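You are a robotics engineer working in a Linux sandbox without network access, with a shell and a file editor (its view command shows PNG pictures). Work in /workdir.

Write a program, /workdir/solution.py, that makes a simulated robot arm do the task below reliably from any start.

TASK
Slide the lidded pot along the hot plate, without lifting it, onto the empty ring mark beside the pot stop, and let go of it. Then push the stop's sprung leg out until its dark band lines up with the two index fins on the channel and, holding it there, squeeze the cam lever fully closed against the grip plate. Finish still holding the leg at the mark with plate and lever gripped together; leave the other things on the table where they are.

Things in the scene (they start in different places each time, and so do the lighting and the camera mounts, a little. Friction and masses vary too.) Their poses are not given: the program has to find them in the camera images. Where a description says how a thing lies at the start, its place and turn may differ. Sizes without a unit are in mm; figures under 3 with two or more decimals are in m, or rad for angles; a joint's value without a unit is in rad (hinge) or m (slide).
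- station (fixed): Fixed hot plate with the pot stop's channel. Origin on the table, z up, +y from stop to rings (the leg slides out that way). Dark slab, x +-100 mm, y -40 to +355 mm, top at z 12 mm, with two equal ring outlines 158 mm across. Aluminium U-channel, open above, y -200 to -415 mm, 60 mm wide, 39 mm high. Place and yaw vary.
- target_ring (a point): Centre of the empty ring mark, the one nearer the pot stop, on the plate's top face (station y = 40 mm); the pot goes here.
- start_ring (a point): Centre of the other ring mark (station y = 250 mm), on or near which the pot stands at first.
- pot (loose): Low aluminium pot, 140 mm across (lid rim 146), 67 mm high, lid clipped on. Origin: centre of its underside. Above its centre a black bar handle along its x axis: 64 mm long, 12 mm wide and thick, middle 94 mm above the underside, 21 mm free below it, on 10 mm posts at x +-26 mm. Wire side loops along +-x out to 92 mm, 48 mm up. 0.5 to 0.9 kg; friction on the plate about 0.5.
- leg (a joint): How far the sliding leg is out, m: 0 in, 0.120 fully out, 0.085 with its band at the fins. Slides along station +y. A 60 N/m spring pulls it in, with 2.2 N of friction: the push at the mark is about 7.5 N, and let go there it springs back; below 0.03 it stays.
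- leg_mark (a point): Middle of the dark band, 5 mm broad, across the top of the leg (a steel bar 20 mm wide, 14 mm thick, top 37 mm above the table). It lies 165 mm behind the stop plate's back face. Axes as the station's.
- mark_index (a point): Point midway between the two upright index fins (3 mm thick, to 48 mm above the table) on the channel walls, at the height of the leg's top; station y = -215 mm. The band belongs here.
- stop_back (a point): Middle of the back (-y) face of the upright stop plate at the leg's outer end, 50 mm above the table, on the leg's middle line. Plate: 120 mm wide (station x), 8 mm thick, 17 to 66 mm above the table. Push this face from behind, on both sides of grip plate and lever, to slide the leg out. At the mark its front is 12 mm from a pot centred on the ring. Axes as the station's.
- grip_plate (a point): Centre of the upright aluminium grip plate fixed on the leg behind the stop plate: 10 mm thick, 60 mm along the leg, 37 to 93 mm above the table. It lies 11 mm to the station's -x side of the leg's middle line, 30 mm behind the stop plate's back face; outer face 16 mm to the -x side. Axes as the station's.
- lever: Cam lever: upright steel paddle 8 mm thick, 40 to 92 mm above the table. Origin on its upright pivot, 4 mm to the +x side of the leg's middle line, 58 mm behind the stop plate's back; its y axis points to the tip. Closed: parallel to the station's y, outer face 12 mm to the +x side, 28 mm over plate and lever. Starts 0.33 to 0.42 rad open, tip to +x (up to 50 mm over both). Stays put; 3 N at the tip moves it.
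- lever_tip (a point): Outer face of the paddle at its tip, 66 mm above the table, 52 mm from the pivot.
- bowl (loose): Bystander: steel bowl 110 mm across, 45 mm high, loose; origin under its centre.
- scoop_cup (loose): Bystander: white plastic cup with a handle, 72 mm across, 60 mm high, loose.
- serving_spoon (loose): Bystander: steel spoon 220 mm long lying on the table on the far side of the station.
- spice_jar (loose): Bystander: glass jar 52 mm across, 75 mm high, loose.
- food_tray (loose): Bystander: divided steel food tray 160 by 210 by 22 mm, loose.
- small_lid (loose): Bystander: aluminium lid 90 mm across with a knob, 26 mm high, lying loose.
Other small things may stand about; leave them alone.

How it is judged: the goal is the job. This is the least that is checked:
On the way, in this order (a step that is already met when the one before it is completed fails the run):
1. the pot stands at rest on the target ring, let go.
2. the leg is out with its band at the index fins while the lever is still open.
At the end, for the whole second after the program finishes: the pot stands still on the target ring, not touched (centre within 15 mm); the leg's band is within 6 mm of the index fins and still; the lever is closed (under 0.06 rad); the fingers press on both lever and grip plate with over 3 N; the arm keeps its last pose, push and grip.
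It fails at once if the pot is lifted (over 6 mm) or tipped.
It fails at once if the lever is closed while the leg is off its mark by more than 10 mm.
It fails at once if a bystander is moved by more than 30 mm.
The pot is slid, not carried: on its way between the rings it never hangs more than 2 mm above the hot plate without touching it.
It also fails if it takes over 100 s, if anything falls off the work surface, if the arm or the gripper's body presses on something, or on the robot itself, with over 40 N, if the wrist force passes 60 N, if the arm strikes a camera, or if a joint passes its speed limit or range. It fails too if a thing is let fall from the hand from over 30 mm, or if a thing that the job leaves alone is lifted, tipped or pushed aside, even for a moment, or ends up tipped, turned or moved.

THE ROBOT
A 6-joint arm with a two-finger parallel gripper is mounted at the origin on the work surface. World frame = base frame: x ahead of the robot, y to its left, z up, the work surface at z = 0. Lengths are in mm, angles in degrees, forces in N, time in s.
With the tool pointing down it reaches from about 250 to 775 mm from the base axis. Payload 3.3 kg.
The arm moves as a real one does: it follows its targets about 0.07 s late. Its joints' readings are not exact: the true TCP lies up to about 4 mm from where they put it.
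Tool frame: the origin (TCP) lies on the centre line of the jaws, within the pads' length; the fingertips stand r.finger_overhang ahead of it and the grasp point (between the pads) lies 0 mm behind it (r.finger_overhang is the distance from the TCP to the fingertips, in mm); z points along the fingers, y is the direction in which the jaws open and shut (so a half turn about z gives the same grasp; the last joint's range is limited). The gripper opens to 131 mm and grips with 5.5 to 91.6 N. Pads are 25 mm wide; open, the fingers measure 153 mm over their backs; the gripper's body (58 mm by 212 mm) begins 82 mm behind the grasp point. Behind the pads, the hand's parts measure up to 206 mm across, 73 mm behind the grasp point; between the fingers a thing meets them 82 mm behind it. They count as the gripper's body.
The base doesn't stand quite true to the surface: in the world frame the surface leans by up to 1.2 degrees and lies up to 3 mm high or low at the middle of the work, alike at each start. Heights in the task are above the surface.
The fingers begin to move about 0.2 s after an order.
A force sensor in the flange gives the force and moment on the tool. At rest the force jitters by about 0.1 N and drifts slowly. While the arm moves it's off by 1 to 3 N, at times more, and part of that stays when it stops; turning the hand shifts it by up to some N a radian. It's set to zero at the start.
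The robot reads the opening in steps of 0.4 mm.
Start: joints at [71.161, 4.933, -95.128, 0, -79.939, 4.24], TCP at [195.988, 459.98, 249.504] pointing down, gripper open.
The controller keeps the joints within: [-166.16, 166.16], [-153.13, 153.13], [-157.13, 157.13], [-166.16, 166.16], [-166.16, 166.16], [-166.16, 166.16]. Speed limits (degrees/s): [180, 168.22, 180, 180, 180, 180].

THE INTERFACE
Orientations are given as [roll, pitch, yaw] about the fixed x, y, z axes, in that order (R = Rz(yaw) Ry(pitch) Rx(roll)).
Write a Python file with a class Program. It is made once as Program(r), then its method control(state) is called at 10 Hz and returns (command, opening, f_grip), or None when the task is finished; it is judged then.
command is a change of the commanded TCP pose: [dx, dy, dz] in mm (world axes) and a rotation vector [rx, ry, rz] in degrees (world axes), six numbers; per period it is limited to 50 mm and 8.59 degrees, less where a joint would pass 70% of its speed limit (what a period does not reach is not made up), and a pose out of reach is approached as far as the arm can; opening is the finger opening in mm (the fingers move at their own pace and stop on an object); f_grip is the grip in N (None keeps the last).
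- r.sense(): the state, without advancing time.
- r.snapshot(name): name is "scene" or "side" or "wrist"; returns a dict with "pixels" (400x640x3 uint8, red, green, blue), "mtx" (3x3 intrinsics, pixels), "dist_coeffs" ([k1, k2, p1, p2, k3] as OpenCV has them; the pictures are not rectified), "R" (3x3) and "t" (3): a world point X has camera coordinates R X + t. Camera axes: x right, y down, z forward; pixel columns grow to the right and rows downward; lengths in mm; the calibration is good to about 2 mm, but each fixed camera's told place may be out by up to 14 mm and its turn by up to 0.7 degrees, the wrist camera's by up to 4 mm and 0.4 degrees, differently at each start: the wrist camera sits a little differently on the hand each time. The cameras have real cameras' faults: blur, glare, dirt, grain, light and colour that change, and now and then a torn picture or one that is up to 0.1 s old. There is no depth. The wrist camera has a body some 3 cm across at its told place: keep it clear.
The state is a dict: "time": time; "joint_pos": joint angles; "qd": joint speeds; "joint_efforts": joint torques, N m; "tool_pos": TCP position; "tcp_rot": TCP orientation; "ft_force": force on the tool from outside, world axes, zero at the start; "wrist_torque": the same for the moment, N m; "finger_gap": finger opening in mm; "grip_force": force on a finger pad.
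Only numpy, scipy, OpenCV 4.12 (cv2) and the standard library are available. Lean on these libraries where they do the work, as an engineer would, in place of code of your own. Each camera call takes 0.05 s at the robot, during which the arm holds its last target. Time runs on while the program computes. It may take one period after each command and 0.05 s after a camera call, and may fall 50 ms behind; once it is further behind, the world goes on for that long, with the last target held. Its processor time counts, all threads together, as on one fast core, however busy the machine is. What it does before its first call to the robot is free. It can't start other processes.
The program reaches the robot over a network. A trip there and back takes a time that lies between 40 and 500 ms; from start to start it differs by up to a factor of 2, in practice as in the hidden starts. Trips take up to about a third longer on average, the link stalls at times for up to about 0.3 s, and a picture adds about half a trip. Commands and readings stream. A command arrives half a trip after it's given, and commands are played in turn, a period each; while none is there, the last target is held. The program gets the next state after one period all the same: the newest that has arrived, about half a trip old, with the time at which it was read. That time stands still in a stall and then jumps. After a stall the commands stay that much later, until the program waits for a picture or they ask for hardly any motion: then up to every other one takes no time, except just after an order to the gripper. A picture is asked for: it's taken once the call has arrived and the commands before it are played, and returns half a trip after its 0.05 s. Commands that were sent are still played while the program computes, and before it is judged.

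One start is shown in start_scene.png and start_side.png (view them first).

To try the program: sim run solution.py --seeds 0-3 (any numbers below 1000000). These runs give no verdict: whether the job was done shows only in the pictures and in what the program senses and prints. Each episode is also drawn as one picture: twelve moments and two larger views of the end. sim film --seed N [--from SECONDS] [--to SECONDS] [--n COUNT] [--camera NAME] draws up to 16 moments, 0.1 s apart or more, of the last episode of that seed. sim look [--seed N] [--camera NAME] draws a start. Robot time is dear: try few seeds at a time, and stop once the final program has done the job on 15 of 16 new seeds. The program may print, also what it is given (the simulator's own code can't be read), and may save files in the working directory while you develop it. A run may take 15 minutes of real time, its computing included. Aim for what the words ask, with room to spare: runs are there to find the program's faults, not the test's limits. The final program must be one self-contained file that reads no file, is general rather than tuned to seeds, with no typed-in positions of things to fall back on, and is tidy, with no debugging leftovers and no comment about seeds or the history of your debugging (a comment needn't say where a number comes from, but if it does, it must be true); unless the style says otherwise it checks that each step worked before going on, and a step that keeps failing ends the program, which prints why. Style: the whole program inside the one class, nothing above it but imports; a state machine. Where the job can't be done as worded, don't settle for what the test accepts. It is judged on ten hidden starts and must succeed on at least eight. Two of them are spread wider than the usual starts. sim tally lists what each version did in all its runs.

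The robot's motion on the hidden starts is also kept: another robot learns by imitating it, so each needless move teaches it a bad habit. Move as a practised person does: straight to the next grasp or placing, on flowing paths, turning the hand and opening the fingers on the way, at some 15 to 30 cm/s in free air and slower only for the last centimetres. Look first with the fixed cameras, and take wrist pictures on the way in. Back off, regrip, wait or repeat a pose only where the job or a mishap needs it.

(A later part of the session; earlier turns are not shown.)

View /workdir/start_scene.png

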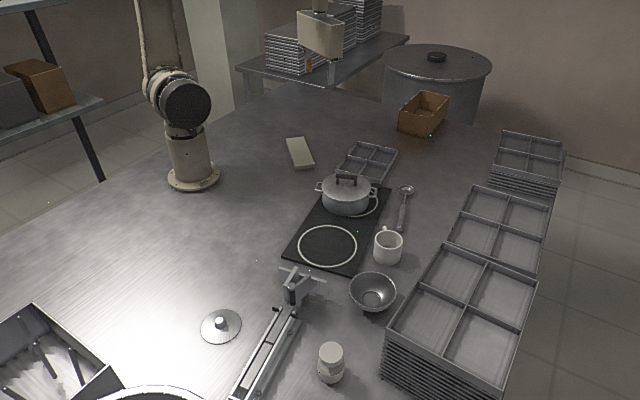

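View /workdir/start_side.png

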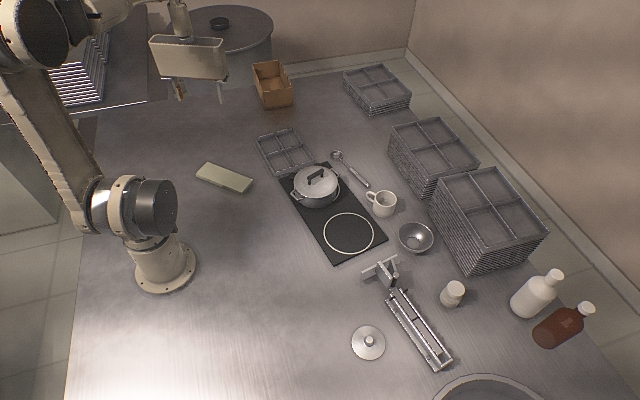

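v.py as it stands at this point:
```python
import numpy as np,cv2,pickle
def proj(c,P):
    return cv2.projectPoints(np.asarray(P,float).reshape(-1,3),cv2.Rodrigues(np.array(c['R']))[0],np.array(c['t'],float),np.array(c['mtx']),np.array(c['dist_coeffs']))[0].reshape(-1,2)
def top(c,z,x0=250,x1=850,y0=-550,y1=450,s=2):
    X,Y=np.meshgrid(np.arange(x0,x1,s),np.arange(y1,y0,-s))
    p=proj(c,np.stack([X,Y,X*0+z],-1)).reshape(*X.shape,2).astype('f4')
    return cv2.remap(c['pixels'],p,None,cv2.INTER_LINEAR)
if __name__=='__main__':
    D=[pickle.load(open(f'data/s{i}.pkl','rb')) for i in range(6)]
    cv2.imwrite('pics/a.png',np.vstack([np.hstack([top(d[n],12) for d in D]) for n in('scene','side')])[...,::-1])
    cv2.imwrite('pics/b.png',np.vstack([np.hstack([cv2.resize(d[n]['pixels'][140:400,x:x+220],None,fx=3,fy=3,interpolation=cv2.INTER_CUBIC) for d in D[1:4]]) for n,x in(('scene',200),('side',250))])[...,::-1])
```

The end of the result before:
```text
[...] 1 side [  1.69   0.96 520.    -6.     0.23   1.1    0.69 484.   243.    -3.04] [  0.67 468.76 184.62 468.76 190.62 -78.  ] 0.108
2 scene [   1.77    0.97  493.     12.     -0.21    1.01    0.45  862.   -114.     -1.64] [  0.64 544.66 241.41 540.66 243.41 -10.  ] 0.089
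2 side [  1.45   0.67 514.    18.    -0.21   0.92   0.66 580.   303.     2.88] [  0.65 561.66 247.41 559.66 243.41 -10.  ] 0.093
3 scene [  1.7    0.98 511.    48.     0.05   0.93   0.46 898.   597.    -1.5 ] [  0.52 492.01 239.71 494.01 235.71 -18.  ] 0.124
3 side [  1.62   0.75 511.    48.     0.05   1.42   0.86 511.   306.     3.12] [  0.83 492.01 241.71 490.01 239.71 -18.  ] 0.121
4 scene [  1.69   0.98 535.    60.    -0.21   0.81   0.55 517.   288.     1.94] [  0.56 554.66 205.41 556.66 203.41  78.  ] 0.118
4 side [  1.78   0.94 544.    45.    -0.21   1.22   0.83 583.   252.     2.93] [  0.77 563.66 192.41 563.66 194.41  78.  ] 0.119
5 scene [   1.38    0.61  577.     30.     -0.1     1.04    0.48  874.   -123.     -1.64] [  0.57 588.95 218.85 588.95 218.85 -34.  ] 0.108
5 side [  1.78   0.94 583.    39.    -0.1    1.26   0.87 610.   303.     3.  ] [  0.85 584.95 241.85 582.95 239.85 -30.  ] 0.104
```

```bash
cd /workdir; sed '/^if __name__/,$d' coarse.py > probe.py; cat >> probe.py <<'E'
import pickle
class Program(C):
    def __init__(s,r): s.r=r; s.g=s.run(); s.op=131
    def control(s,st):
        s.st=st
        return next(s.g,None)
    def move(s,p,n):
        p=np.array(p,float);a=s.p.copy()
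        for k in range(1,n+1):
            u=k/n;q=a+(p-a)*(u*u*u*(10-15*u+6*u*u));d=q-s.p;s.p=q
            yield [d[0],d[1],d[2],0,0,d[3]],s.op,15
    def run(s):
        r=s.r;d={n:r.snapshot(n) for n in('scene','side')}
        V=[s.prep(d[n]) for n in('scene','side')]
        o=[s.station(v)[0] for v in V];k=int(o[1][0]>o[0][0]);st=o[k];p=s.pot(V[k],st)
        s.p=np.r_[s.st['tool_pos'],s.st['tcp_rot'][2]]
        s.op=60
        yield from s.move([p[3],p[4],175,p[5]],22)
        d['w1']=r.snapshot('wrist');d['s1']=r.sense()
        d['w1b']=r.snapshot('wrist');d['s1b']=r.sense()
        print(s.p,d['s1']['tool_pos'],d['s1b']['tool_pos'],d['s1b']['tcp_rot'],d['s1b']['ft_force'],d['w1']['t'],d['w1b']['t'])
        s.op=88
        c=np.array(st[2:4])-205*np.array([-np.sin(st[4]),np.cos(st[4])])
        yield from s.move([c[0],c[1],145,np.degrees(st[4])-90],40)
        d['w2']=r.snapshot('wrist');d['s2']=r.sense();d['st']=st;d['pot']=p
        print(s.p,d['s2']['tool_pos'],d['s2']['tcp_rot'],d['s2']['ft_force'])
        k=int(d['scene']['pixels'].sum()%100000);print(k)
        pickle.dump(d,open('data/p%d.pkl'%k,'wb'))
E
sim run probe.py --seeds 0-2
python3 -c "
import pickle,cv2,numpy as np,glob
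D=[pickle.load(open(f,'rb')) for f in sorted(glob.glob('data/p*.pkl'))]
cv2.imwrite('pics/a.png',cv2.resize(np.vstack([np.hstack([d[n]['pixels'][:280] for n in('w1','w2')]) for d in D])[...,::-1],None,fx=1.55,fy=1.55,interpolation=cv2.INTER_CUBIC))
cv2.imwrite('pics/b.png',cv2.resize(np.hstack([d['w2']['pixels'][:270,270:420] for d in D])[...,::-1],None,fx=4,fy=4,interpolation=cv2.INTER_CUBIC))
"
```

View /workdir/pics/a.png

View /workdir/pics/b.png

```text
seed 0: ran (10.98 s, 0.07 s of it while the program computed)
  peaks (forces smoothed over 0.04 s; joint_speed as a share of its limit): {'wrist_N': 4.33, 'joint_speed': 0.24}
  printed:
    [536.80359808 190.76210252 175.         -26.        ] [536.48032725 191.00698047 175.70676653] [536.81879347 191.15127314 175.41590927] [-1.79996821e+02  5.37831377e-03 -2.59869183e+01] [  7.16830548 -11.63555885   0.0303443 ] [429.4356158  373.48201883 448.92935842] [430.37563982 373.72524017 448.64471777]
    [ 464.4060114  -129.91062389  145.         -104.        ] [ 464.52199463 -129.62332899  145.45132522] [-1.79996382e+02  5.14316246e-03 -1.03994800e+02] [ -2.27340104 -18.90186436   0.14066152]
    94109
seed 1: ran (10.4 s, 0.09 s of it while the program computed)
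  peaks (forces smoothed over 0.04 s; joint_speed as a share of its limit): {'wrist_N': 1.13, 'joint_speed': 0.33}
  printed:
    [478.76027859 188.6177136  175.         -82.        ] [478.27055211 188.88566249 175.70235621] [478.83022589 188.78230015 175.42136401] [ 1.79997330e+02  6.20760571e-03 -5.74291198e+01] [-10.64618335   5.73262208  -0.44648782] [526.62207427  82.50729748 379.00455058] [528.11669865  81.92194032 378.14279855]
    [ 572.11496614 -199.74586328  145.          -77.        ] [ 572.21846149 -199.41544604  145.47352215] [-1.79993972e+02  1.85256643e-03 -5.24113011e+01] [-10.58667829   4.82908986   0.29780412]
    34285
seed 2: ran (11.31 s, 0.07 s of it while the program computed)
  peaks (forces smoothed over 0.04 s; joint_speed as a share of its limit): {'wrist_N': 1.36, 'joint_speed': 0.22}
  printed:
    [540.66145507 243.41099615 175.         -10.        ] [540.47090045 243.79083367 175.72210929] [540.79530934 243.56689272 175.41402108] [-1.79994415e+02  2.47942590e-03 -1.00123021e+01] [-2.14652282 -1.33425423  0.50008403] [356.68090988 462.46052604 470.26916578] [357.31387435 462.67621203 470.13723451]
    [ 450.37810338 -188.52025815  145.         -102.        ] [ 450.51842686 -188.22392649  145.44054699] [-1.79997816e+02  5.65451388e-03 -1.01994202e+02] [-4.42949474  1.47651554  0.3131865 ]
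    73391
seed 0 drawn, picture: /workdir/pics/film_9_0.png
seed 1 drawn, picture: /workdir/pics/film_9_1.png
seed 2 drawn, picture: /workdir/pics/film_9_2.png
3 run
```

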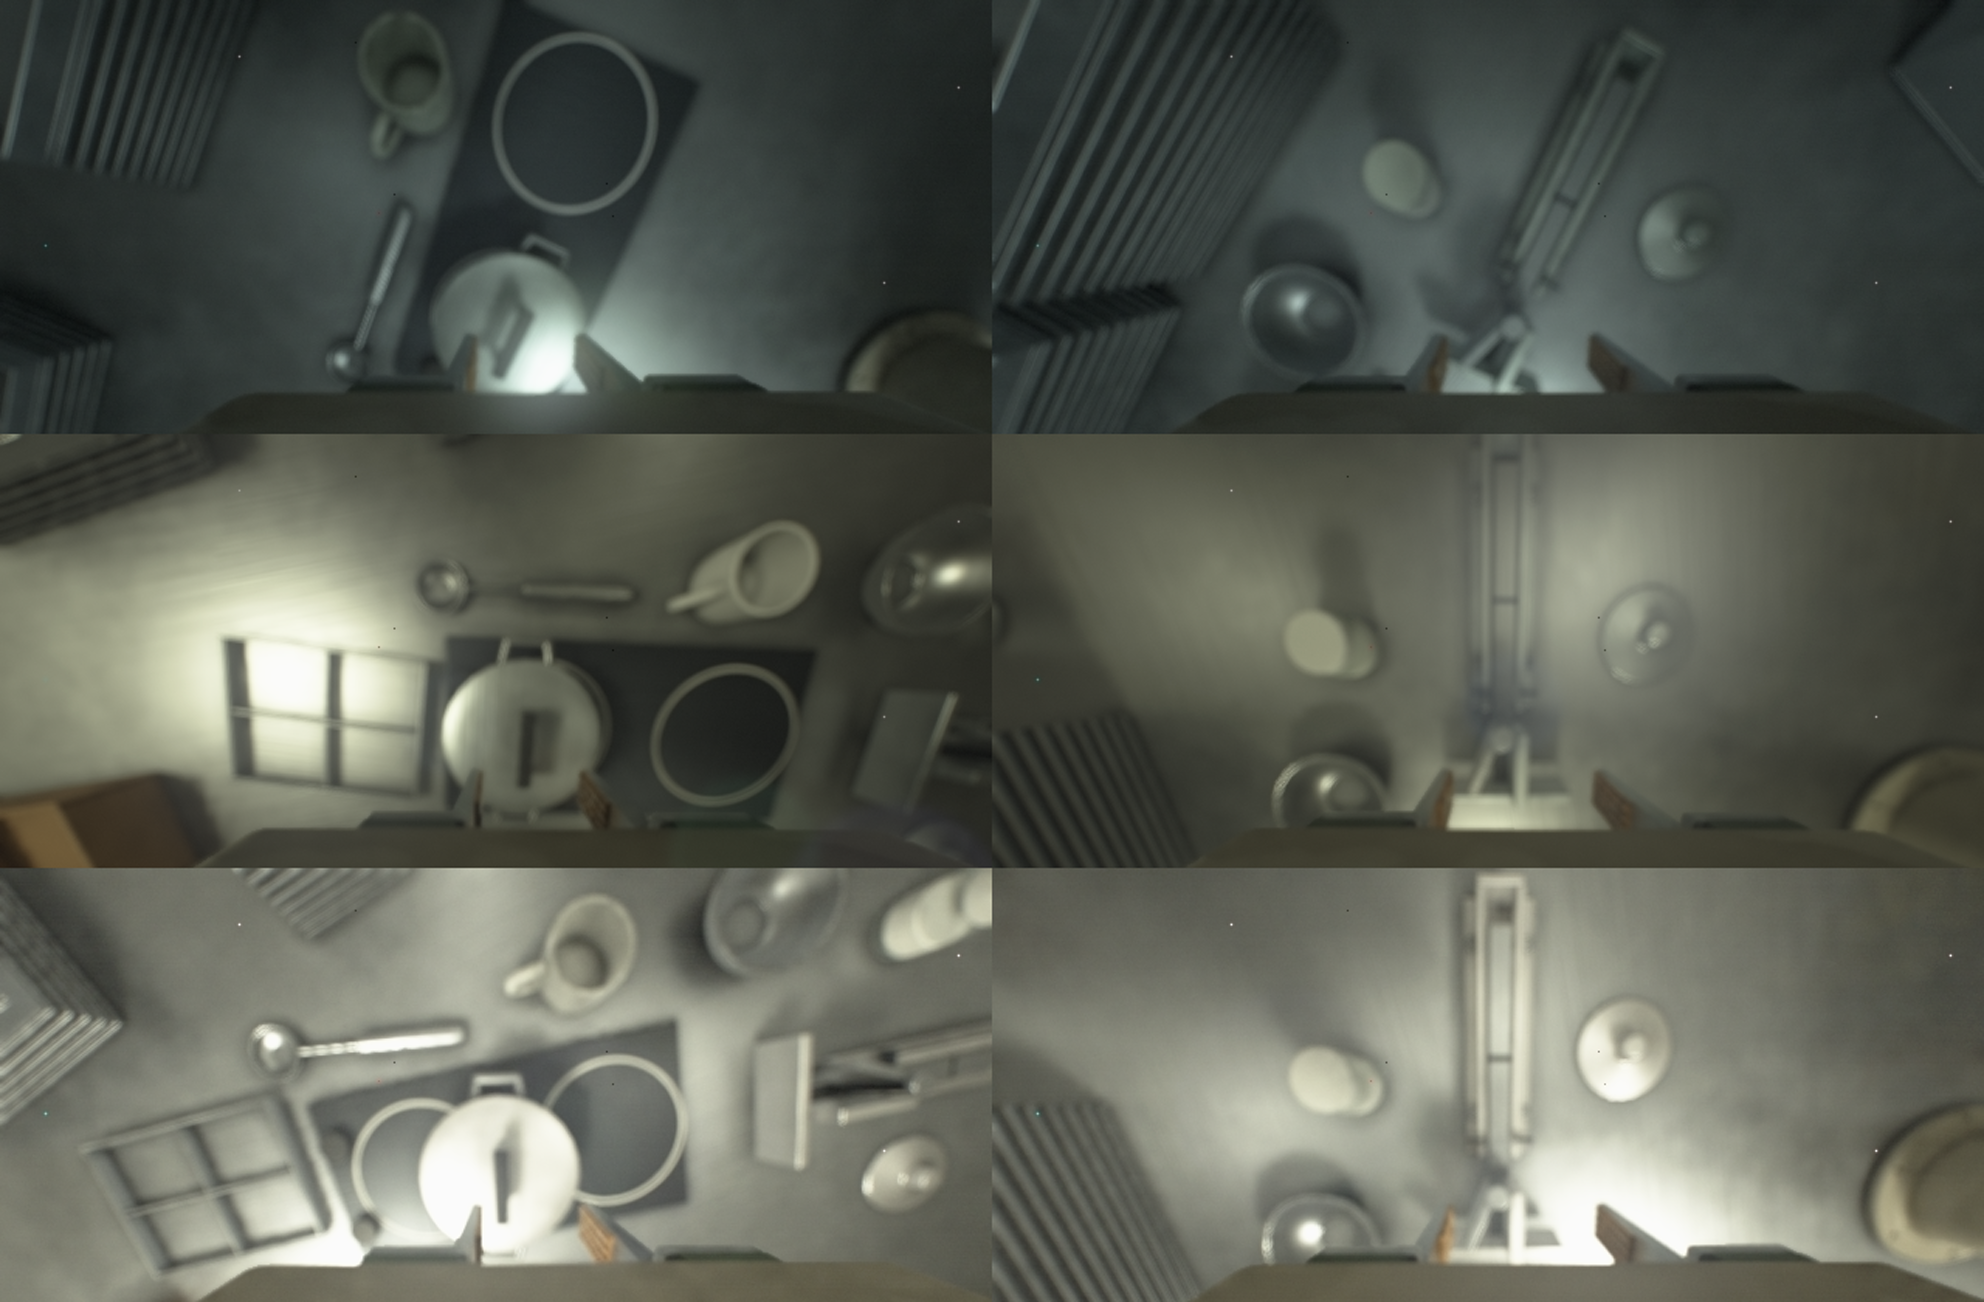

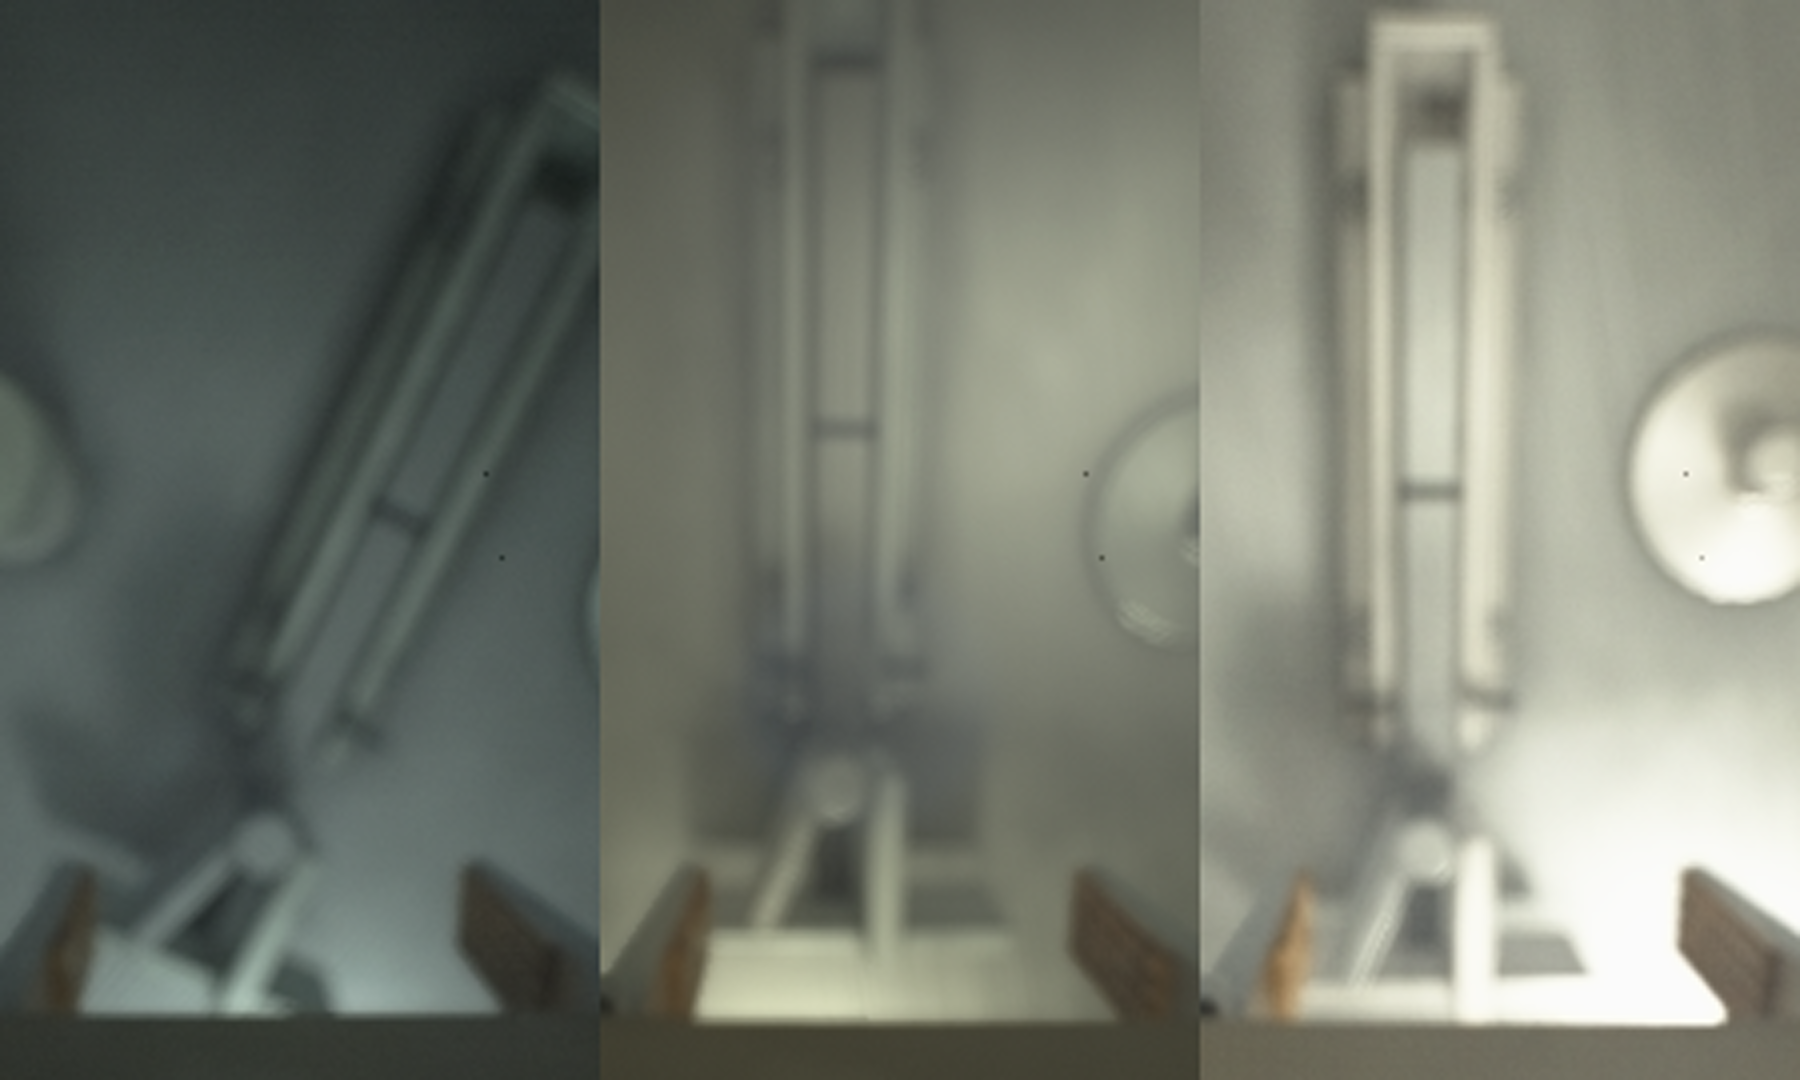

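```bash
cd /workdir; cat > vis.txt <<'E'

    # ------------------------------------------------------------------ pictures

    def take_view(self, name):
        """A snapshot with its grey images and the pose of the hand that goes with it."""
        view = {key: np.asarray(value) for key, value in self.r.snapshot(name).items()}
        self.now = self.r.sense()
        grey = cv2.cvtColor(view["pixels"], cv2.COLOR_RGB2GRAY)
        if name == "wrist":
            grey = cv2.medianBlur(grey, 3)
        grey = grey.astype(np.float32) + 15
        view.update(name=name, grey=cv2.GaussianBlur(grey, (0, 0), 0.7), log=np.log(grey),
                    hand=self.measured_pose(), gap=self.now["finger_gap"], edges={})
        return view

    @staticmethod
    def project(view, points):
        """Pixels of world points; points far outside the picture stay outside it."""
        cam = points @ view["R"].T + view["t"]
        depth = np.maximum(cam[..., 2], 1.0)
        x, y = cam[..., 0] / depth, cam[..., 1] / depth
        k1, k2, p1, p2, k3 = view["dist_coeffs"]
        r2 = np.minimum(x * x + y * y, 1.5)
        radial = 1 + r2 * (k1 + r2 * (k2 + r2 * k3))
        u = x * radial + 2 * p1 * x * y + p2 * (r2 + 2 * x * x)
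        v = y * radial + p1 * (r2 + 2 * y * y) + 2 * p2 * x * y
        return np.stack([u, v], -1) * np.diag(view["mtx"])[:2] + view["mtx"][:2, 2]

    @staticmethod
    def sample(image, pixels):
        flat = pixels.reshape(-1, pixels.shape[-2], 2).astype(np.float32)
        values = cv2.remap(image, flat, None, cv2.INTER_LINEAR, borderMode=cv2.BORDER_REPLICATE)
        return values.reshape(pixels.shape[:-1] + image.shape[2:])

    # ------------------------------------------------------------------ coarse search
    # Places in a horizontal plane are complex numbers here: x + iy.

    def on_plane(self, view, places, z):
        """Log brightness at places at height z."""
        points = np.stack(np.broadcast_arrays(places.real, places.imag, z), -1)
        return self.sample(view["log"], self.project(view, points))

    @staticmethod
    def edge_field(image):
        """Gradient directions as (cos 2a, sin 2a), of length near 1 on any clear edge."""
        image = cv2.GaussianBlur(image, (0, 0), 0.7)
        gx, gy = cv2.Scharr(image, -1, 1, 0) / 32, cv2.Scharr(image, -1, 0, 1) / 32
        tensor = np.dstack([gx * gx - gy * gy, 2 * gx * gy, gx * gx + gy * gy])
        tensor = cv2.GaussianBlur(tensor, (0, 0), 0.9)
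        return tensor[..., :2] / (tensor[..., 2:] + 0.02 ** 2)

    @staticmethod
    def circle_score(field, radius):
        """For each cell, how well a circle about it follows the edges (at most 1)."""
        size = int(radius) + 3
        y, x = np.mgrid[-size:size + 1, -size:size + 1]
        weight = np.exp(-(np.hypot(x, y) - radius) ** 2)
        weight /= weight.sum()
        angle = 2 * np.arctan2(y, x)
        return (cv2.filter2D(field[..., 0], -1, weight * np.cos(angle))
                + cv2.filter2D(field[..., 1], -1, weight * np.sin(angle)))

    def station_candidates(self, view):
        """(score, target ring's centre, yaw) of circles that have slab and channel about them."""
        cell = 3.0
        grid = np.arange(150, 850, cell) + 1j * np.arange(-550, 550, cell)[:, None]
        slab = self.edge_field(self.on_plane(view, grid, self.PLATE_Z))
        channel = self.edge_field(self.on_plane(view, grid, self.LEG_TOP))
        rings = self.circle_score(slab, self.RING_RADIUS / cell)
        peaks = np.argwhere(rings == cv2.dilate(rings, np.ones((15, 15))))
        peaks = peaks[np.argsort(-rings[tuple(peaks.T)])[:10]]
        lines = [(slab, -100 - 40j, -100 + 340j), (slab, 100 - 40j, 100 + 340j),
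                 (slab, -100 - 40j, 100 - 40j),
                 (channel, -14 - 220j, -14 - 400j), (channel, 14 - 220j, 14 - 400j)]
        yaws = np.radians(np.arange(-180.0, 180.0))
        found = []
        for row, col in peaks:
            score = np.zeros_like(yaws)
            for field, a, b in lines:
                line = (np.linspace(a, b, 24) - 1j * self.TARGET_Y) / cell
                cells = np.exp(1j * yaws)[:, None] * line + col + 1j * row
                mean = self.sample(field, np.stack([cells.real, cells.imag], -1)).mean(1)
                angle = 2 * (yaws + np.angle(b - a))
                score -= (mean[:, 0] * np.cos(angle) + mean[:, 1] * np.sin(angle)) / len(lines)
            found.append(((rings[row, col] + 2 * score.max()) / 3, grid[row, col],
                          yaws[score.argmax()]))
        return found

    def find_station(self):
        """Start the estimate at the station pose that the fixed views support best."""
        found = [self.station_candidates(view) for view in self.views]

        def support(guess):
            return np.mean([max((score for score, ring, yaw in candidates
                                 if abs(ring - guess[1]) < 60 and np.cos(yaw - guess[2]) > 0.99),
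                                default=0.3) for candidates in found])

        best = max(sum(found, []), key=lambda guess: (support(guess), guess[0]))
        origin = best[1] - 1j * self.TARGET_Y * np.exp(1j * best[2])
        self.x[self.STATION] = origin.real, origin.imag, 0, np.degrees(best[2]), 0, 0
        return support(best) > 0.5

    def find_pot(self):
        """Start the pot's estimate at the lid's rim and the dark handle above it."""
        cell = 2.0
        views = [self.corrected(view) for view in self.views]
        centre = self.to_world([0, self.START_Y, self.PLATE_Z])
        span = np.arange(-210, 211, cell)
        grid = centre[0] + span + 1j * (centre[1] + span[:, None])
        turn = np.exp(1j * np.radians(self.station_yaw()))
        local = (grid - complex(*centre[:2])) / turn + 1j * self.START_Y
        field = np.mean([self.edge_field(self.on_plane(view, grid, centre[2] + self.RIM_Z))
                         for view in views], 0)
        score = self.circle_score(field, self.RIM_RADIUS / cell)
        score[(abs(local.real) > 90) | (abs(local.imag - self.START_Y) > 130)] = 0
        best = np.unravel_index(score.argmax(), score.shape)
        yaws = np.arange(-90.0, 90.0, 3.0)
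        along = np.r_[np.linspace(-28, 28, 9), -26, -26, 26, 26]
        height = centre[2] + self.HANDLE_Z - np.r_[np.zeros(9), 10, 20, 10, 20]
        shifts = np.arange(-4, 5, 2)
        shifts = (shifts + 1j * shifts[:, None]).reshape(-1, 1, 1)
        handle = grid[best] + shifts + turn * np.exp(1j * np.radians(yaws))[:, None] * along
        brightness = sum(self.on_plane(view, handle, height).mean(-1) for view in views)
        self.x[self.POT] = local[best].real, local[best].imag, yaws[brightness.min(0).argmin()]
        return score[best] > 0.3

    # ------------------------------------------------------------------ model fit

    def build_model(self):
        """Short edge pieces of each part: rows of (start, end, sign, width).

        With a width a piece is a stripe, bright (+1) or dark (-1). Without, it is a step
        that is brighter to its right seen from above (+1) or to either side (0).
        """
        def chain(points, sign, width):
            return [np.r_[a, b, sign, width] for a, b in zip(points[:-1], points[1:])]

        def line(a, b, pieces, sign, width=0):
            return chain(np.linspace(a, b, pieces + 1), sign, width)

        def circle(y, z, radius, sign, width=0):
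            a = np.linspace(0, 2 * np.pi, 37)
            return chain(np.c_[radius * np.cos(a), y + radius * np.sin(a), np.full(37, z)],
                         sign, width)

        z, top, band = self.PLATE_Z, self.LEG_TOP, self.FINS_Y - self.LEG_AT_MARK
        parts = {
            "slab": (circle(self.TARGET_Y, z, self.RING_RADIUS, 1, 5)
                     + circle(self.START_Y, z, self.RING_RADIUS, 1, 5)
                     + line([-100, 340, z], [-100, -30, z], 14, 1)
                     + line([-90, -40, z], [90, -40, z], 7, 1)
                     + line([100, -30, z], [100, 340, z], 14, 1)),
            "channel": [],
            "leg": line([-8, band, top], [8, band, top], 3, -1, 5),
            "pot": (circle(0, self.RIM_Z, self.RIM_RADIUS, 0)
                    + line([-28, 0, self.HANDLE_Z], [28, 0, self.HANDLE_Z], 6, -1, 12)),
        }
        for side in (-1, 1):
            slot = side * self.SLOT_X
            parts["channel"] += line([slot, -228, top], [slot, -368, top], 8, -1, 3)
            parts["channel"] += line([side * 14, self.FINS_Y, self.FINS_Z],
                                     [side * 26, self.FINS_Y, self.FINS_Z], 3, -1, 5)
        return {part: np.array(pieces) for part, pieces in parts.items()}

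    def station_yaw(self):
        return self.x[self.STATION][3]

    def to_world(self, points, part="slab", x=None):
        """World places of a part's points, by the estimate x (default: the present one)."""
        x = self.x if x is None else x
        points = np.asarray(points, float)
        if part == "pot":
            px, py, yaw = x[self.POT]
            points = points @ self.rotation([0, 0, yaw]).T + [px, py, self.PLATE_Z]
        elif part == "leg":
            points = points + [0, x[self.LEG], 0]
        *origin, yaw, lean_x, lean_y = x[self.STATION]
        return points @ (self.rotation([lean_x, lean_y, 0]) @ self.rotation([0, 0, yaw])).T + origin

    @staticmethod
    def rotation(vector):
        return cv2.Rodrigues(np.radians(np.asarray(vector, float)))[0]

    def corrected(self, view, x=None):
        """The view with its camera's estimated mounting error taken out.

        The arm's own error changes with its pose, so the newest wrist view sets the frame
        and the earlier ones may shift against it.
        """
        x = self.x if x is None else x
        error = x[self.MOUNTS[view["name"]]]
        shift = x[view["shift"]] if "shift" in view else np.zeros(3)
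        turn = self.rotation(error[3:])
        return dict(view, R=turn @ view["R"], t=turn @ (view["t"] + view["R"] @ shift + error[:3]))

    def visible(self, view, part, pixels):
        """Which pixels lie in the picture and are covered by neither the hand nor the pot."""
        free = np.zeros(view["grey"].shape, np.uint8)
        free[4:self.WRIST_LAST_ROW if view["name"] == "wrist" else -4, 4:-4] = 1
        covers = []
        if part != "pot" and self.pot_known:
            a = np.linspace(0, 2 * np.pi, 24)
            rim = (self.RIM_RADIUS + 4) * np.c_[np.cos(a), np.sin(a), 0 * a]
            covers.append(self.to_world(np.r_[rim, rim + [0, 0, self.RIM_Z + 3]], "pot"))
        if view["name"] == "wrist":
            half = view["gap"] / 2
            for side in (-1, 1):
                finger = np.array(list(product((-17, 17), (side * (half - 5), side * (half + 16)),
                                               (-14, 70))))
                covers.append(finger @ self.rotation([0, 0, view["hand"][3]]).T + view["hand"][:3])
        for points in covers:
            cv2.fillConvexPoly(free, cv2.convexHull(self.project(view, points).astype(np.int32)), 0)
        return self.sample(free, pixels) > 0

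    def match_edges(self, view, part, reach):
        """Find a part's edges within reach (mm) of where the estimate puts them.

        Returns rows of (model point, place seen, image normal, weight), in pixels.
        """
        view = self.corrected(view)
        pieces = self.model[part]
        points = np.linspace(pieces[:, :3], pieces[:, 3:6], 7, axis=1)
        world = self.to_world(points, part)
        pixels = self.project(view, world)
        keep = self.visible(view, part, pixels).all(1)
        if not keep.any():
            return np.empty((0, 8))
        points, world, pixels = points[keep], world[keep], pixels[keep]
        sign, width = pieces[keep, 6:7], pieces[keep, 7:8]
        normal = (pixels[:, -1] - pixels[:, 0])[:, ::-1] * [-1, 1]
        normal /= np.linalg.norm(normal, axis=1, keepdims=True)
        scale = view["mtx"][0, 0] / (world[:, 3] @ view["R"][2] + view["t"][2])

        # The response to the expected stripe or step along each piece's normal.
        step, slack = 0.25, 2.5
        limit = np.ceil(reach * scale.mean())
        extent = np.ceil(1.5 * limit) + slack + 1
        offsets = np.arange(-extent, extent + step, step)
        flank = width * scale[:, None] / 2 + (1.5 if view["name"] == "wrist" else 1.0)
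        left, middle, right = (
            self.sample(view["grey"], pixels[:, :, None]
                        + ((offsets + k * flank)[..., None] * normal[:, None])[:, None]).mean(1)
            for k in (-1, 0, 1))
        stripe = sign * (middle - (left + right) / 2) - 0.15 * abs(right - left)
        edge = np.where(sign == 0, abs(right - left), right - left)
        response = np.where(width > 0, stripe, edge) * 3 / (left + middle + right)

        # The shift of the whole part that suits most pieces, then each piece's peak near it.
        span = np.arange(-limit, limit + 1)
        expected = normal @ np.array(np.meshgrid(span, span)).reshape(2, -1)
        votes = np.take_along_axis(np.sqrt(np.maximum(response, 0)),
                                   np.rint((expected + extent) / step).astype(int), 1)
        expected = expected[:, votes.sum(0).argmax(), None]
        peak = np.where(abs(offsets - expected) <= slack, response, -1).argmax(1)
        strength = response[np.arange(len(peak)), peak]
        good = (strength > 0.02) & (abs(offsets[peak] - expected[:, 0]) < slack - step)
        weight = np.minimum(strength / 0.08, 1) * np.where(width[:, 0] > 0, 2.0, 1.0)
        return np.c_[points[:, 3], pixels[:, 3] + offsets[peak, None] * normal, normal, weight][good]

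    def edge_errors(self, view, part, x):
        """Distances in pixels between a part's model and its edges in a corrected view."""
        edges = view["edges"][part]
        pixels = self.project(view, self.to_world(edges[:, :3], part, x))
        return ((pixels - edges[:, 3:5]) * edges[:, 5:7]).sum(1)

    def residuals(self, x):
        """Robustly weighted edge errors of all views, and the priors."""
        errors = np.concatenate([self.edge_errors(view, part, x) * edges[:, 7]
                                 for view in (self.corrected(v, x) for v in self.views)
                                 for part, edges in view["edges"].items()])
        return np.r_[errors / (1 + errors ** 2) ** 0.3, x / self.SPREAD]

    def fit(self, views, parts, reaches):
        """Refine the estimate by the parts' edges in the views, searching ever closer."""
        for reach in reaches:
            for view, part in product(views, parts):
                view["edges"][part] = self.match_edges(view, part, reach)
            self.x = least_squares(self.residuals, self.x, x_scale="jac", ftol=1e-2, max_nfev=4).x

    def fitting_points(self, view, part):
        """The model points of the pieces that agree with the estimate in a view."""
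        errors = self.edge_errors(self.corrected(view), part, self.x)
        return view["edges"][part][abs(errors) < 1.2, :3]

    def add_wrist_view(self):
        view = self.take_view("wrist")
        earlier = self.views[2:][-len(self.SHIFTS):]
        for old, shift in zip(earlier, self.SHIFTS):
            old["shift"] = shift
        self.views[2:] = earlier + [view]
        return view

    def forget(self, part):
        """Drop the edges of a part that has been moved since they were seen."""
        for view in self.views:
            view["edges"].pop(part, None)
E
cat > head.txt <<'E'
from itertools import product

import cv2
import numpy as np
from scipy.interpolate import BSpline
from scipy.optimize import least_squares


class Program:
    """Slides the pot onto the empty ring, pushes the stop to its mark and closes the lever.

    A state machine: each state is a method that is called once a period and returns the next
    state, or None to stay. The scene is found by fitting an edge model of station, leg and pot,
    together with the cameras' mounting errors, to the pictures taken so far.
    Units are mm, degrees, N and s. A pose is [x, y, z, yaw] with the tool pointing down.
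    """

    # Station, in its own frame.
    PLATE_Z = 12.0
    TARGET_Y = 40.0
    START_Y = 250.0
    RING_RADIUS = 77.0          # middle of the painted line
    LEG_TOP = 37.0
    SLOT_X = 11.5               # dark slots between the leg and the channel's walls
    FINS_Y = -215.0
    FINS_Z = 44.0
    LEG_AT_MARK = 85.0
    STOP_BACK_Y = -135.0        # with the leg in
    CLAMP_X = -2.0              # midway over grip plate and closed lever
    CLAMP_WIDTH = 28.0

    # Pot, in its own frame.
    RIM_RADIUS = 73.0
    RIM_Z = 61.0
    HANDLE_Z = 94.0
    HANDLE_WIDTH = 12.0

    # Hand.
    PAD_HALF_WIDTH = 12.5
    WRIST_LAST_ROW = 243        # the hand fills the wrist picture below this row

    # The estimate: station (x, y, z, yaw, lean about x and y), pot on the station (x, y, yaw),
    # leg, each camera's mounting error (place, turn), and shifts of earlier wrist views.
    STATION, POT, LEG = slice(0, 6), slice(6, 9), 9
    MOUNTS = {"scene": slice(10, 16), "side": slice(16, 22), "wrist": slice(22, 28)}
    SHIFTS = (slice(28, 31), slice(31, 34), slice(34, 37))
    SPREAD = np.array([1e4, 1e4, 3, 1e4, 0.8, 0.8] + [1e4] * 4 + ([8] * 3 + [0.4] * 3) * 2
                      + [2] * 3 + [0.25] * 3 + [1.2] * 9)
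E
cat > off.py <<'E'
import pickle,glob,time,sys
exec(open('head.txt').read()+open('vis.txt').read())
np.set_printoptions(precision=2,suppress=True,linewidth=200)
def draw(p,v,box,k):
    x0,y0,w,h=box;c=p.corrected(v)
    im=cv2.resize(v['pixels'][y0:y0+h,x0:x0+w,::-1],None,fx=k,fy=k,interpolation=cv2.INTER_CUBIC)
    f=lambda q:tuple(np.rint((q-[x0,y0]+.5)*k-.5).astype(int).tolist())
    for part,e in v['edges'].items():
        for q in p.project(c,p.to_world(p.model[part][:,:3],part)): cv2.circle(im,f(q),1,(0,0,255),-1)
        for q in e[:,3:5]: cv2.circle(im,f(q),1,(0,255,0),-1)
    return im
class R:
    def __init__(s,d): s.d=d;s.i=0
    def snapshot(s,n):
        if n!='wrist':return s.d[n]
        s.i+=1;return s.d['w%d'%s.i]
    def sense(s):return s.d['s%d'%max(s.i,1)]
def go(d,vb=False,**kw):
    p=Program();p.__dict__.update(kw);p.r=R(d);p.measured_pose=lambda:np.r_[p.now['tool_pos'],p.now['tcp_rot'][2]]
    p.model=p.build_model();p.x=np.zeros(37);p.pot_known=False
    t=[time.process_time()]
    def L(n):
        t.append(time.process_time())
        if vb:print(n,round(t[-1]-t[-2],2),p.x[:10],p.x[22:28],[(q,len(p.fitting_points(p.views[-1],q))) for q in p.views[-1]['edges']])
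    p.views=[p.take_view(n) for n in('scene','side')]
    L(p.find_station());p.fit(p.views,['slab'],(45,6));L(p.find_pot());p.pot_known=True
    p.fit(p.views,['slab','channel','pot'],(4,));L('fix')
    p.x[9]=12;p.fit(p.views,['leg'],(20,));L('leg')
    v=p.add_wrist_view();p.fit([v],['slab','pot'],(25,5));p.fit([v],['slab','pot','channel'],(2,));L('w1')
    v=p.add_wrist_view();p.fit([v],['channel','leg'],(10,2));L('w2')
    return p
if __name__=='__main__':
    D=[pickle.load(open(f,'rb')) for f in sorted(glob.glob('data/p*.pkl'))]
    P=[go(d,True) for d in D]
    cv2.imwrite('pics/a.png',np.vstack([np.hstack([draw(p,v,b,2) for v,b in zip(p.views,[(190,130,230,270),(260,130,190,270),(200,0,400,270),(280,0,160,270)])]) for p in P]))
    for k,vals in dict(RING_RADIUS=(75,76,77,78,79),RIM_Z=(57,59,61,63,65),SLOT_X=(10.5,11,11.5,12,12.5),FINS_Z=(40,42,44,46,48)).items():
        print(k,[(v,[round(float((lambda p:(p.residuals(p.x)**2).sum())(go(d,**{k:v})))) for d in D]) for v in vals])
E
OMP_NUM_THREADS=1 python3 off.py
```

View /workdir/pics/a.png

```text
True 0.16 [534.   -39.97   0.    13.     0.     0.     0.     0.     0.     0.  ] [0. 0. 0. 0. 0. 0.] []
True 0.16 [531.47 -39.32  -0.14  12.76  -0.43  -0.36  -5.67 243.08  84.     0.  ] [0. 0. 0. 0. 0. 0.] [('slab', 84)]
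fix 0.1 [531.44 -38.77  -0.48  12.8   -0.14  -0.25  -3.66 240.93  84.25   0.  ] [0. 0. 0. 0. 0. 0.] [('slab', 56), ('channel', 22), ('pot', 37)]
leg 0.11 [531.45 -38.76  -0.48  12.81  -0.14  -0.23  -3.59 240.94  84.5   16.73] [0. 0. 0. 0. 0. 0.] [('slab', 56), ('channel', 22), ('pot', 37), ('leg', 3)]
w1 0.45 [530.92 -27.16   0.97  12.68   0.21  -0.47  -4.21 241.67  85.77  15.99] [-0.15  0.98 -0.49  0.02 -0.22  0.07] [('slab', 58), ('pot', 20), ('channel', 0)]
w2 0.35 [534.09 -28.7    0.75  12.97   0.21  -0.5   -4.01 241.84  85.71  15.1 ] [ 0.1   0.41 -0.61 -0.06 -0.18  0.25] [('channel', 13), ('leg', 3)]
True 0.15 [483.68 -25.13   0.   -12.     0.     0.     0.     0.     0.     0.  ] [0. 0. 0. 0. 0. 0.] []
True 0.2 [488.77 -26.31   0.81 -11.68   0.16  -0.45   5.74 271.61   0.    -0.  ] [0. 0. 0. 0. 0. 0.] [('slab', 68)]
fix 0.14 [490.65 -23.79   0.15 -11.67   0.02  -0.58   4.75 272.2   -0.31   0.  ] [0. 0. 0. 0. 0. 0.] [('slab', 61), ('channel', 22), ('pot', 35)]
leg 0.13 [490.65 -23.81   0.16 -11.67   0.01  -0.58   4.72 272.18  -0.37   8.33] [0. 0. 0. 0. 0. 0.] [('slab', 61), ('channel', 22), ('pot', 35), ('leg', 3)]
w1 0.49 [485.74 -26.4    0.91 -11.71   0.09  -0.37   5.2  272.6   -0.72   8.49] [ 0.46  0.36 -0.38 -0.12 -0.03  0.09] [('slab', 47), ('pot', 16), ('channel', 0)]
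w2 0.34 [487.82 -28.97   0.97 -11.58   0.02  -0.44   5.19 272.63  -0.84   7.9 ] [-1.1   1.35 -0.27 -0.2  -0.16  0.13] [('channel', 12), ('leg', 3)]
True 0.16 [506.32  29.19   0.   -14.     0.     0.     0.     0.     0.     0.  ] [0. 0. 0. 0. 0. 0.] []
True 0.17 [513.84  32.01   0.9  -13.98   0.29   0.56  -6.38 168.03 -12.    -0.  ] [0. 0. 0. 0. 0. 0.] [('slab', 81)]
fix 0.12 [511.76  32.7    0.71 -14.26   0.19   0.28  -7.67 166.85 -10.66   0.  ] [0. 0. 0. 0. 0. 0.] [('slab', 64), ('channel', 22), ('pot', 35)]
leg 0.11 [511.77  32.71   0.68 -14.25   0.2    0.29  -7.67 166.85 -10.64  16.98] [0. 0. 0. 0. 0. 0.] [('slab', 64), ('channel', 22), ('pot', 35), ('leg', 3)]
w1 0.5 [512.25  39.68   0.3  -14.12   0.46   0.02  -6.72 166.76 -10.97  16.4 ] [-0.38  0.    0.36 -0.01 -0.16 -0.13] [('slab', 52), ('pot', 23), ('channel', 3)]
w2 0.37 [514.81  38.16   0.37 -14.05   0.38  -0.07  -6.7  166.72 -11.    15.69] [-0.78  1.58  0.63 -0.14 -0.18 -0.09] [('channel', 11), ('leg', 3)]
RING_RADIUS [(75, [187, 217, 225]), (76, [139, 195, 204]), (77, [116, 158, 190]), (78, [137, 156, 204]), (79, [177, 180, 204])]
RIM_Z [(57, [125, 179, 208]), (59, [117, 168, 199]), (61, [116, 158, 190]), (63, [115, 160, 186]), (65, [177, 162, 193])]
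SLOT_X [(10.5, [122, 129, 152]), (11, [129, 145, 173]), (11.5, [116, 158, 190]), (12, [132, 149, 164]), (12.5, [145, 157, 168])]
FINS_Z [(40, [115, 169, 201]), (42, [112, 168, 188]), (44, [116, 158, 190]), (46, [119, 157, 191]), (48, [128, 159, 198])]
```

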